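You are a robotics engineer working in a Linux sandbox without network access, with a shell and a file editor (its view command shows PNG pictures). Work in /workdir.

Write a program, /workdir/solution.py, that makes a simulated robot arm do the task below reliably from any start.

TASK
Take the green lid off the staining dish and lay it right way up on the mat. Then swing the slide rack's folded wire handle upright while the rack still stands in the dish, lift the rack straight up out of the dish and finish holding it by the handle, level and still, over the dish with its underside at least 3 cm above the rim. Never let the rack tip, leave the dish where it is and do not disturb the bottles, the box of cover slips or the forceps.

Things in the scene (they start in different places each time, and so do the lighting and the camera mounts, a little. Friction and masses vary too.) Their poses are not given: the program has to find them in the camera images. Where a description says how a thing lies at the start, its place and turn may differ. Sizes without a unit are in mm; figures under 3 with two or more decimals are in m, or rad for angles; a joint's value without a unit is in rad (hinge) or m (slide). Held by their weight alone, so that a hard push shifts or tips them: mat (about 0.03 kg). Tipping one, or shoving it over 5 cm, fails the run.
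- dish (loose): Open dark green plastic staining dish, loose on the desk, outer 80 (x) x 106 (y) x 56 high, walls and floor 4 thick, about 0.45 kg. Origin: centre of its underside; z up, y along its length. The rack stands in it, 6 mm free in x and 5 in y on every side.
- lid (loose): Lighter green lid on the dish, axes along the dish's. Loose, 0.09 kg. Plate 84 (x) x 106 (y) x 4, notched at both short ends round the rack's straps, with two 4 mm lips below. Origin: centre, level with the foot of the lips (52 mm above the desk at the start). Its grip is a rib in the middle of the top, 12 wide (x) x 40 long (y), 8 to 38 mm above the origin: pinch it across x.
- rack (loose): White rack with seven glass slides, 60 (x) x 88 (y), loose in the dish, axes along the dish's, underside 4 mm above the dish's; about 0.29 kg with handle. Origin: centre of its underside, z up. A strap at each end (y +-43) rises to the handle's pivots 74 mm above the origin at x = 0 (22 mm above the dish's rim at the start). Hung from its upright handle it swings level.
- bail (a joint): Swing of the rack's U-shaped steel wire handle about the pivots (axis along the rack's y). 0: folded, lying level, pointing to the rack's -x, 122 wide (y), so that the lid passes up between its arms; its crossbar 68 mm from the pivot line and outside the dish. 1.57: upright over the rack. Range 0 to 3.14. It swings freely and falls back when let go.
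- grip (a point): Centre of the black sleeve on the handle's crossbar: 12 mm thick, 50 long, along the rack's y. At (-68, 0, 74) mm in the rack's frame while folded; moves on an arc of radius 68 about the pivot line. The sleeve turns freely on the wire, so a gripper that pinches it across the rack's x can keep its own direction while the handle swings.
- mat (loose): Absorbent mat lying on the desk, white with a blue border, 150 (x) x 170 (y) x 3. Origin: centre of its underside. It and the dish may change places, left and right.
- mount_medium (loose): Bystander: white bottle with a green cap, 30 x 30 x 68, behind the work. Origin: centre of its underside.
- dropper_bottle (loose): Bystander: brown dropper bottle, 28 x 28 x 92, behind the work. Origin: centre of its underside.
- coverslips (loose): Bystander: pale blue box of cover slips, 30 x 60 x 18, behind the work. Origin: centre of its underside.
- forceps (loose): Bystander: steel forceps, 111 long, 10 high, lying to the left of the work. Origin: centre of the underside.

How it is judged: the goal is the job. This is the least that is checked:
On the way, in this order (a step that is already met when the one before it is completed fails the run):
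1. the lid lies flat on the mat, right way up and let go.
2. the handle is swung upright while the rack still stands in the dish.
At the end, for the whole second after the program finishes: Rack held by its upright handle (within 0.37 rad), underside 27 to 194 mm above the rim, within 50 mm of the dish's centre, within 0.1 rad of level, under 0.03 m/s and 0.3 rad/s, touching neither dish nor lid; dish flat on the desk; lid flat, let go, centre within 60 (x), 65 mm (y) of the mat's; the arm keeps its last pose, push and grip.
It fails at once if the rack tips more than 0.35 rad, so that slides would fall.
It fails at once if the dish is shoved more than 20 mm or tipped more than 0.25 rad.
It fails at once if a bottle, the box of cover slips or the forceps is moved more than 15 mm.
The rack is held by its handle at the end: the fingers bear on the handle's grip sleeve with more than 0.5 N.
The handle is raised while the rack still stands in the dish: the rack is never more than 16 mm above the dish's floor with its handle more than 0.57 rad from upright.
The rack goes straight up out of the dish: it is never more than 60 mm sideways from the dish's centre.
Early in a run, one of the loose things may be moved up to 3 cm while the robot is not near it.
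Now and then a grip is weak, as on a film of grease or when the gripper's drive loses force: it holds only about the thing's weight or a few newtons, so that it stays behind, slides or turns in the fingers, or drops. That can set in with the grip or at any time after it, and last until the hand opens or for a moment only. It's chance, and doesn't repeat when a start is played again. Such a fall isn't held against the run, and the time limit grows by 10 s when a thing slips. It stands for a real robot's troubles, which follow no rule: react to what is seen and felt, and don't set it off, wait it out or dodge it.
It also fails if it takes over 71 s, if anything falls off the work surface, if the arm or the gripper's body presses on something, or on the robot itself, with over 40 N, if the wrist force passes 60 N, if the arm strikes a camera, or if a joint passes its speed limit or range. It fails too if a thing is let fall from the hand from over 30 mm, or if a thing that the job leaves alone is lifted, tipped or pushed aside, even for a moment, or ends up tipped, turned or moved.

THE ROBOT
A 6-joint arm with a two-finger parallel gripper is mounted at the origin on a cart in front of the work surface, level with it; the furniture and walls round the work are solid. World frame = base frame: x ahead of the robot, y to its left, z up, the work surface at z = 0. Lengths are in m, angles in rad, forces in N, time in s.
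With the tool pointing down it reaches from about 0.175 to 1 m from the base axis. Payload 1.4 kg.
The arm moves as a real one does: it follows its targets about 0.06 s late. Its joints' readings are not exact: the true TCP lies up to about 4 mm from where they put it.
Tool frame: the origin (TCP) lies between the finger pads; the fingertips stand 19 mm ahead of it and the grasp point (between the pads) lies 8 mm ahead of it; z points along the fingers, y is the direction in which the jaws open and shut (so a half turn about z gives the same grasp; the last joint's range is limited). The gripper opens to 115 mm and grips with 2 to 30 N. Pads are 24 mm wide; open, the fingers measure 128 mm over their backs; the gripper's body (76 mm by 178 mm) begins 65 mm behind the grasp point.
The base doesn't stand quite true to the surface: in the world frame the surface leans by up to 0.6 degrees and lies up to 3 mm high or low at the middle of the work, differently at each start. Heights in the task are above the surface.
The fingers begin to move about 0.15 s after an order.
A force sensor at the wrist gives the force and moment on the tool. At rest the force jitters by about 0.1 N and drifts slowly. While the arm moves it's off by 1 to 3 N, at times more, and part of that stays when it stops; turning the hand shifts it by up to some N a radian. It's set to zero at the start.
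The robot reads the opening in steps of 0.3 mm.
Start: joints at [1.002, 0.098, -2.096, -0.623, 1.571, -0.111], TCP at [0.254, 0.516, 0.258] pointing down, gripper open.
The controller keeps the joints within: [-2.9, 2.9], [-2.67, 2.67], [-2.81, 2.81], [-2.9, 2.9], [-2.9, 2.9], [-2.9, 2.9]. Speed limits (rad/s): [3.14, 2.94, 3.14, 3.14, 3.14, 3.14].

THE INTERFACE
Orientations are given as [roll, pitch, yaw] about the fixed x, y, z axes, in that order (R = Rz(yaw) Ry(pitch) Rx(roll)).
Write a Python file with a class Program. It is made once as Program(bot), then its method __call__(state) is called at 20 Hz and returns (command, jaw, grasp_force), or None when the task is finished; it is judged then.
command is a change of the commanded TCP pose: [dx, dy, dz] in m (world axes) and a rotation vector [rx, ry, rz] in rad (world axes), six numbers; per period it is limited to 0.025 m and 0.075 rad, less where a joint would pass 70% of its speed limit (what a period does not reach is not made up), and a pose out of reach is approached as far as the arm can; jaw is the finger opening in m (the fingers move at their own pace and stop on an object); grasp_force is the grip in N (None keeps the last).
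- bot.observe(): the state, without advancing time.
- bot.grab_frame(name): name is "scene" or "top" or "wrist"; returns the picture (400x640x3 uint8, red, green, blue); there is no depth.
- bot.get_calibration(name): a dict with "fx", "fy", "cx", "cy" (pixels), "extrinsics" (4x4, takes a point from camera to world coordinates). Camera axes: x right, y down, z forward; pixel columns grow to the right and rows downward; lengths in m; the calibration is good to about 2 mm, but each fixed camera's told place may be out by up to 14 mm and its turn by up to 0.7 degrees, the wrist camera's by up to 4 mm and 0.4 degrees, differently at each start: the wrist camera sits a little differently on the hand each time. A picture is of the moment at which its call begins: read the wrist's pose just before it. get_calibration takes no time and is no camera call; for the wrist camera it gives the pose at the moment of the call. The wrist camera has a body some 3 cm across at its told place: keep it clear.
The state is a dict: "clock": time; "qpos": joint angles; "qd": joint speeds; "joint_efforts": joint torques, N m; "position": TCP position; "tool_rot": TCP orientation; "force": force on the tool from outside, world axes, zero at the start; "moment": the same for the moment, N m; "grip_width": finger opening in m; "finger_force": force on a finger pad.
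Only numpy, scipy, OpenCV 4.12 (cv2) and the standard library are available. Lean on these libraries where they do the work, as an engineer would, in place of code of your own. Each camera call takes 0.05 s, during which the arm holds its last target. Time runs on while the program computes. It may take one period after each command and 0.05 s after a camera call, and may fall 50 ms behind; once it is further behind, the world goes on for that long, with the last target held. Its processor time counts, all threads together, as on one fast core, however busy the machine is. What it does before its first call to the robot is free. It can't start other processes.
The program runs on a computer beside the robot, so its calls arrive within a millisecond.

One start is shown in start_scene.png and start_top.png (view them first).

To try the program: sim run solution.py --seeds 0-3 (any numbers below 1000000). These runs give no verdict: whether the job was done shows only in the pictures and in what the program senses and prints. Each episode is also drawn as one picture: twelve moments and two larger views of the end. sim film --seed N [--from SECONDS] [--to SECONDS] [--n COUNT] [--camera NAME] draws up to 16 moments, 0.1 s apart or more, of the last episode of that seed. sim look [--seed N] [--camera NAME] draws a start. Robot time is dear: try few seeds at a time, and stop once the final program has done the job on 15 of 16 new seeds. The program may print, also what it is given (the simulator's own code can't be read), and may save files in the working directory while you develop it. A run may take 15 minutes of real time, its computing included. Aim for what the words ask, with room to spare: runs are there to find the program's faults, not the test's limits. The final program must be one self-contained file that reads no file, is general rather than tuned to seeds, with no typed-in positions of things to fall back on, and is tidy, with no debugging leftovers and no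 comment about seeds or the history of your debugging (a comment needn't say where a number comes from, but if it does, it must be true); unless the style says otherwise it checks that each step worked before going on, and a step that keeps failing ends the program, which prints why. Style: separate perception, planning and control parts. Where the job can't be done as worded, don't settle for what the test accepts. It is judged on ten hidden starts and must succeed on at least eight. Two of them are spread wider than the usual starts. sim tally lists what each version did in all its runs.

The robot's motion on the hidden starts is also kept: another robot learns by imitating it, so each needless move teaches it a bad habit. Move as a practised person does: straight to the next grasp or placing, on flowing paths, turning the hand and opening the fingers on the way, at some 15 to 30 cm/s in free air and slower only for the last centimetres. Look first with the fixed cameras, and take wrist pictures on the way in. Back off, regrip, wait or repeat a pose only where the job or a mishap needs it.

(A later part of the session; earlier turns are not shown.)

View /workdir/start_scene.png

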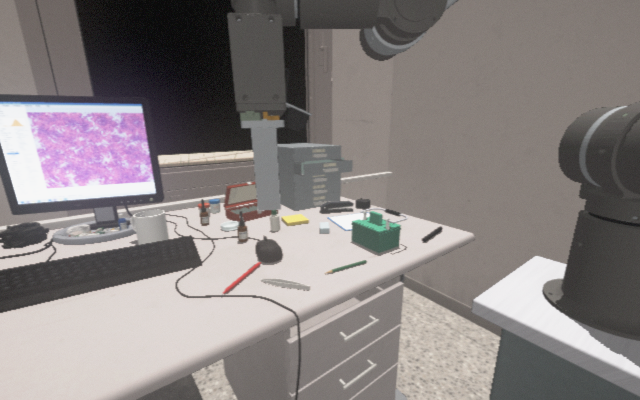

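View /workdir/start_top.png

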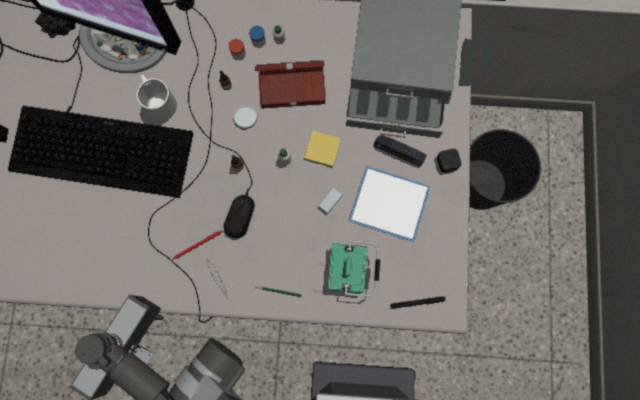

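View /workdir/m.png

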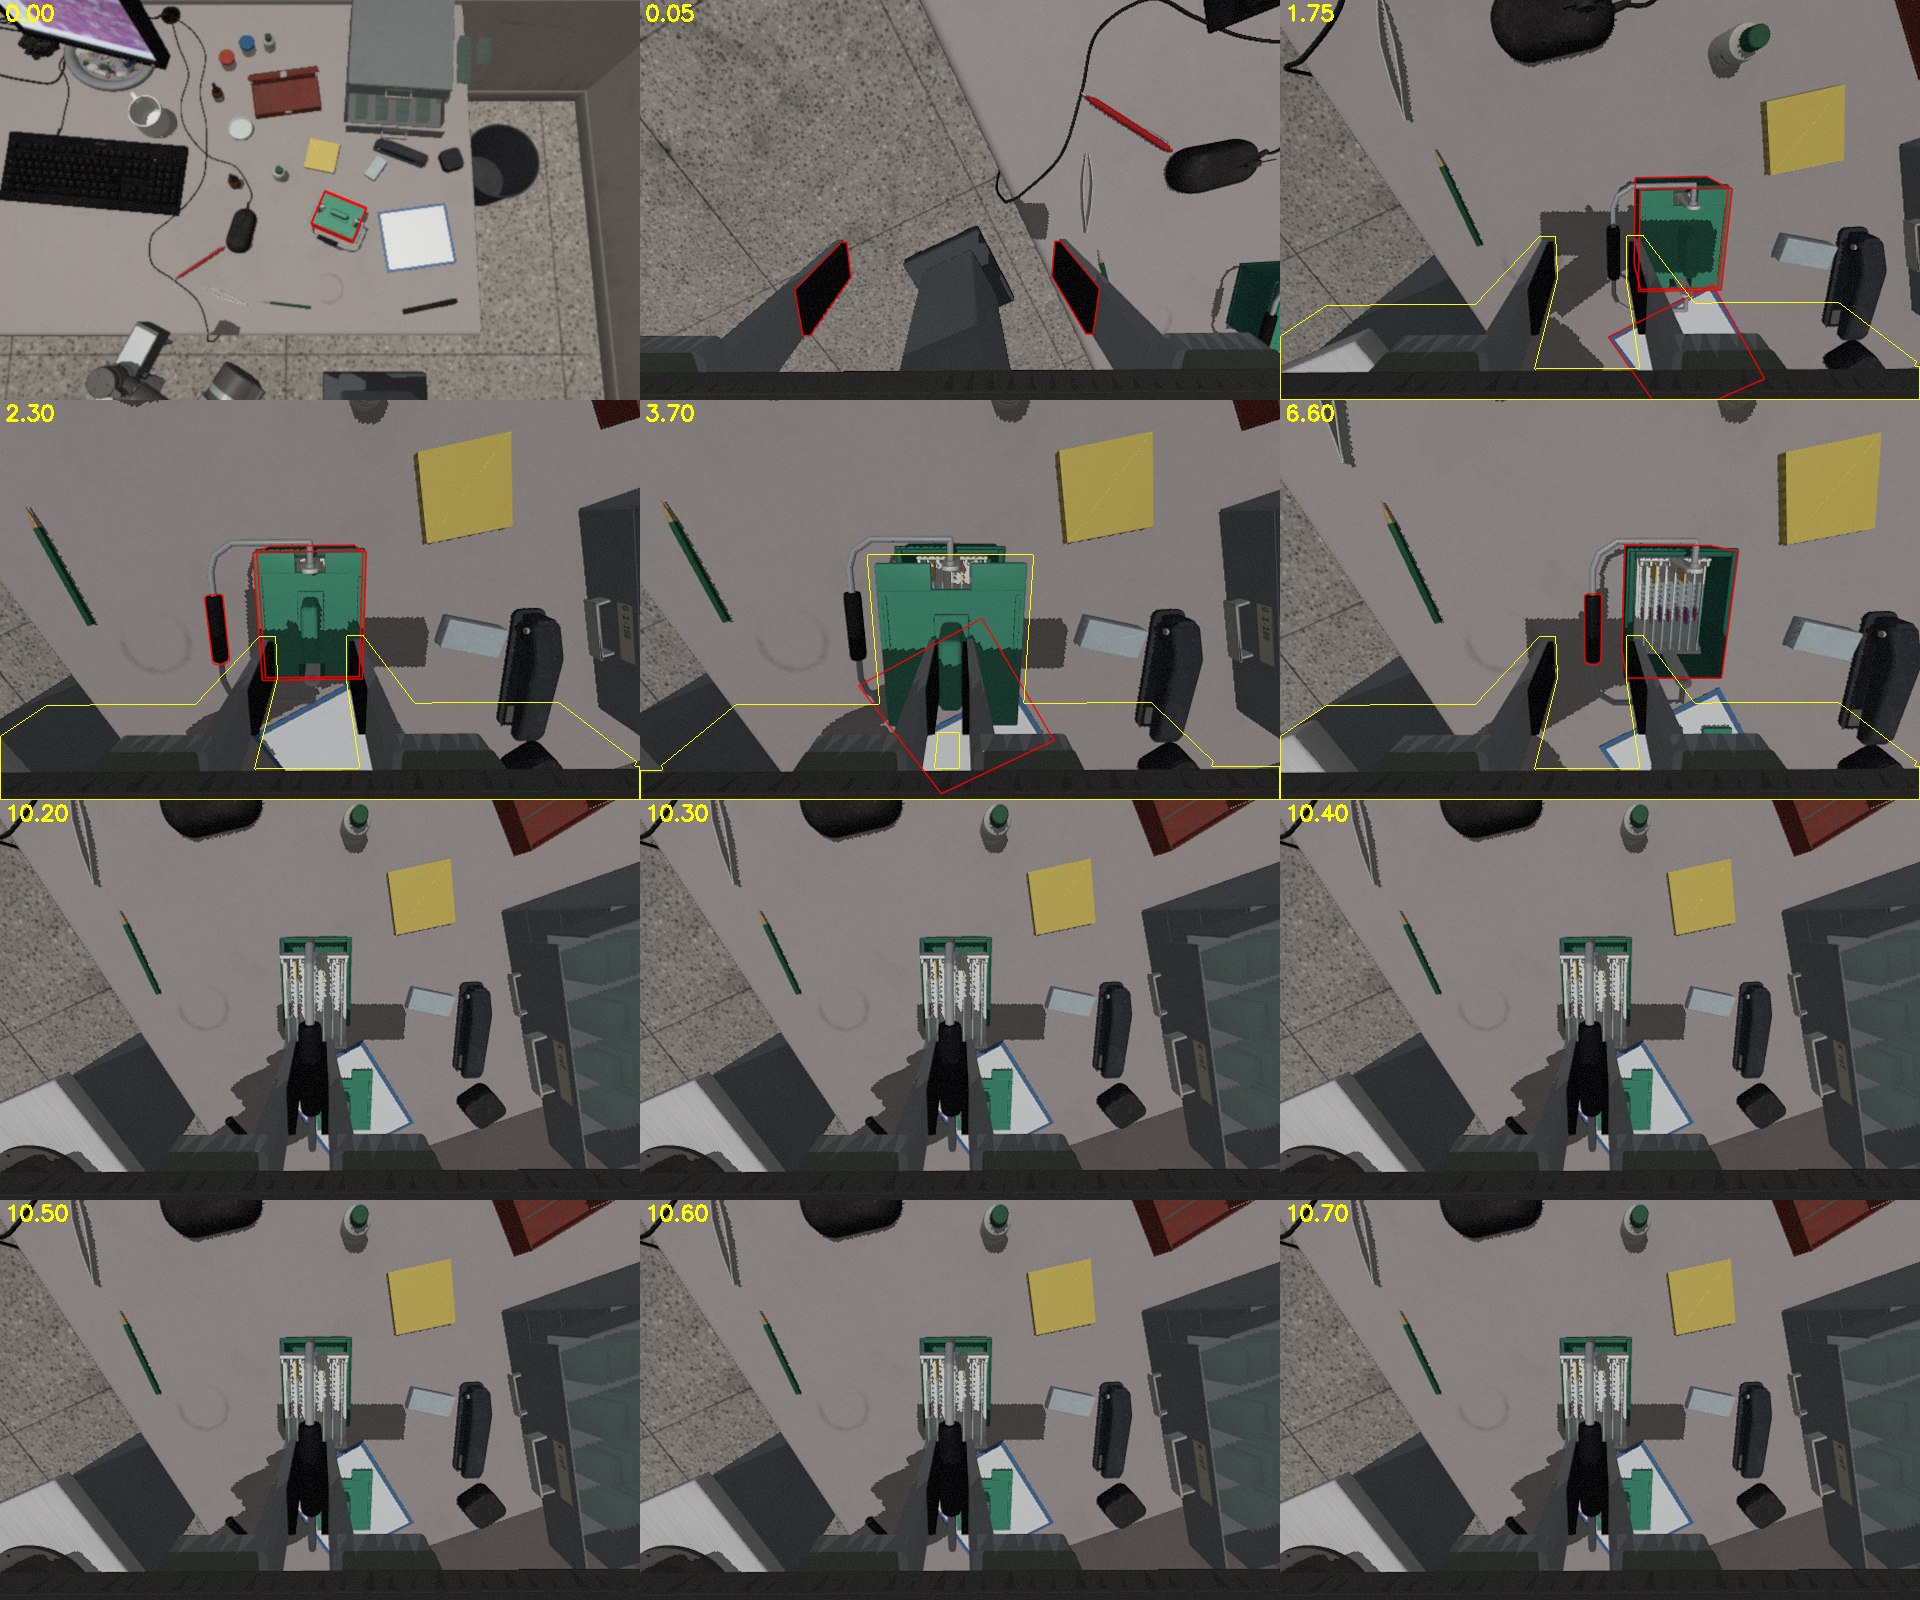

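View /workdir/pics/film_5_0.png

```bash
cd /workdir; cat > dev/swing.py <<'E'
import sys,pickle,numpy as np,cv2
np.set_printoptions(precision=2,suppress=True,linewidth=170)
for k in sys.argv[1:]:
    d=pickle.load(open(f'/workdir/dev/log/{k}.pkl','rb'))
    P=[p for p in d['pics'] if p[0]=='wrist' and p[1]['position'][2]>.25 and p[1]['clock']>5]
    g=[cv2.cvtColor(p[3],cv2.COLOR_RGB2GRAY).astype(np.float32) for p in P]
    out=[]
    for a in g:
        w=np.float32([[1,0,285],[0,1,160]])
        cv2.findTransformECC(g[0][160:215,285:345].copy(),a,w,cv2.MOTION_TRANSLATION,(3,50,1e-4),None,3); out.append(w[:,2]-[285,160])
    print(k,np.array(out).T)
E
python3 dev/swing.py 0; python3 -c "
import pickle,cv2,numpy as np
d=pickle.load(open('dev/log/0.pkl','rb'))
cv2.imwrite('m.png',np.hstack([cv2.resize((255*(d['pics'][i][3][110:380,210:470]/255.)**.6).astype(np.uint8),None,fx=3.5,fy=3.5,interpolation=cv2.INTER_CUBIC) for i in (5,6)])[...,::-1])"
```

View /workdir/m.png

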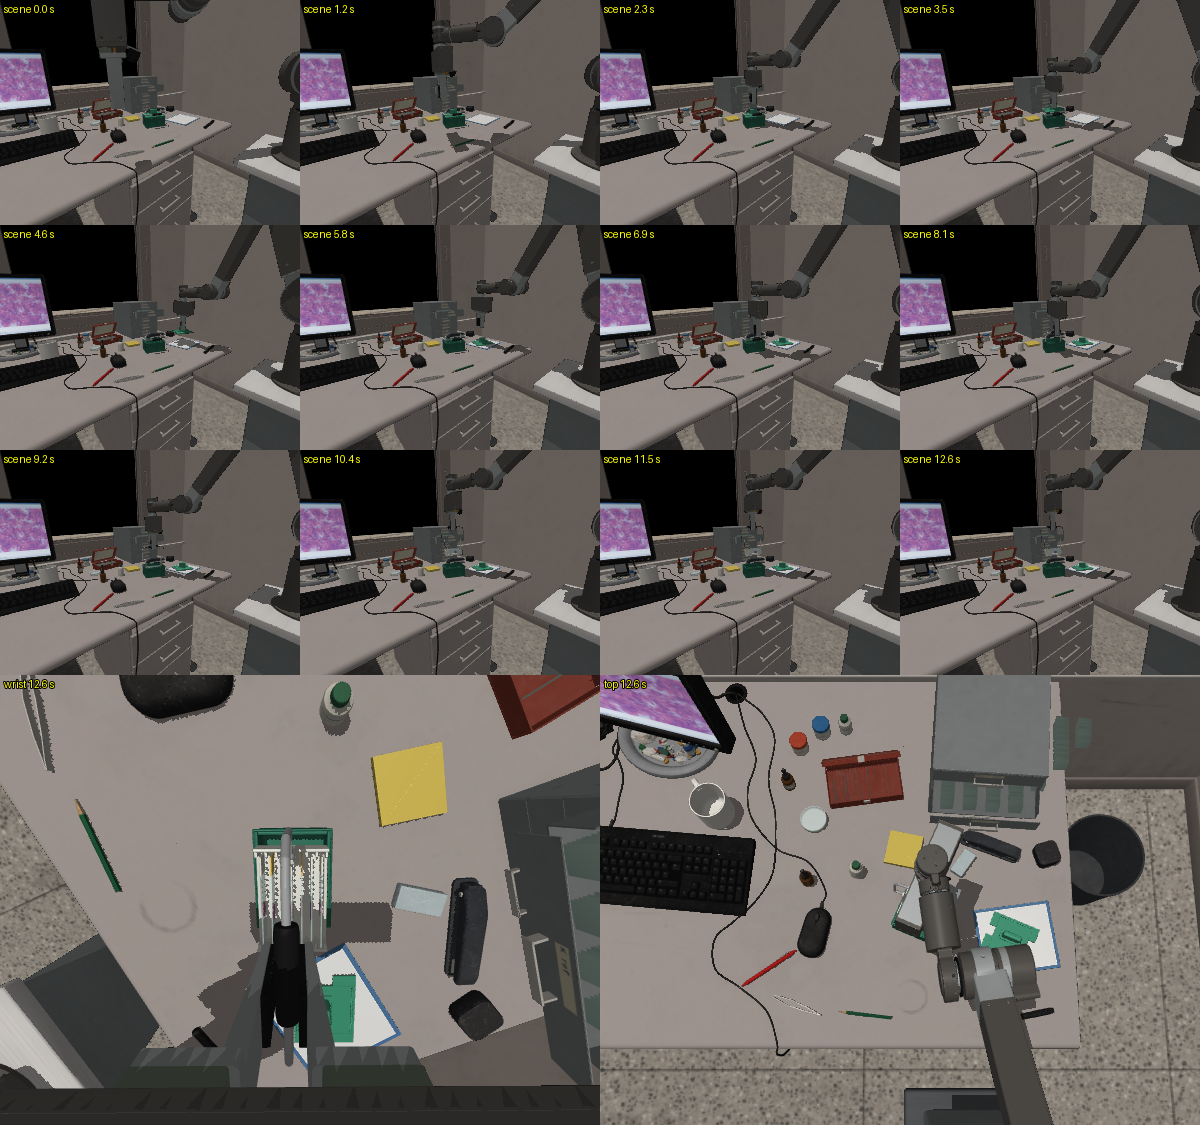

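```text
0 [[-0.    0.08  0.09  0.08  0.11  0.07  0.06  0.06  0.07  0.09  0.08  0.1 ]
 [-0.01  0.05  0.08  0.07  0.11  0.11  0.22  0.31  0.3   0.32  0.32  0.34]]
```

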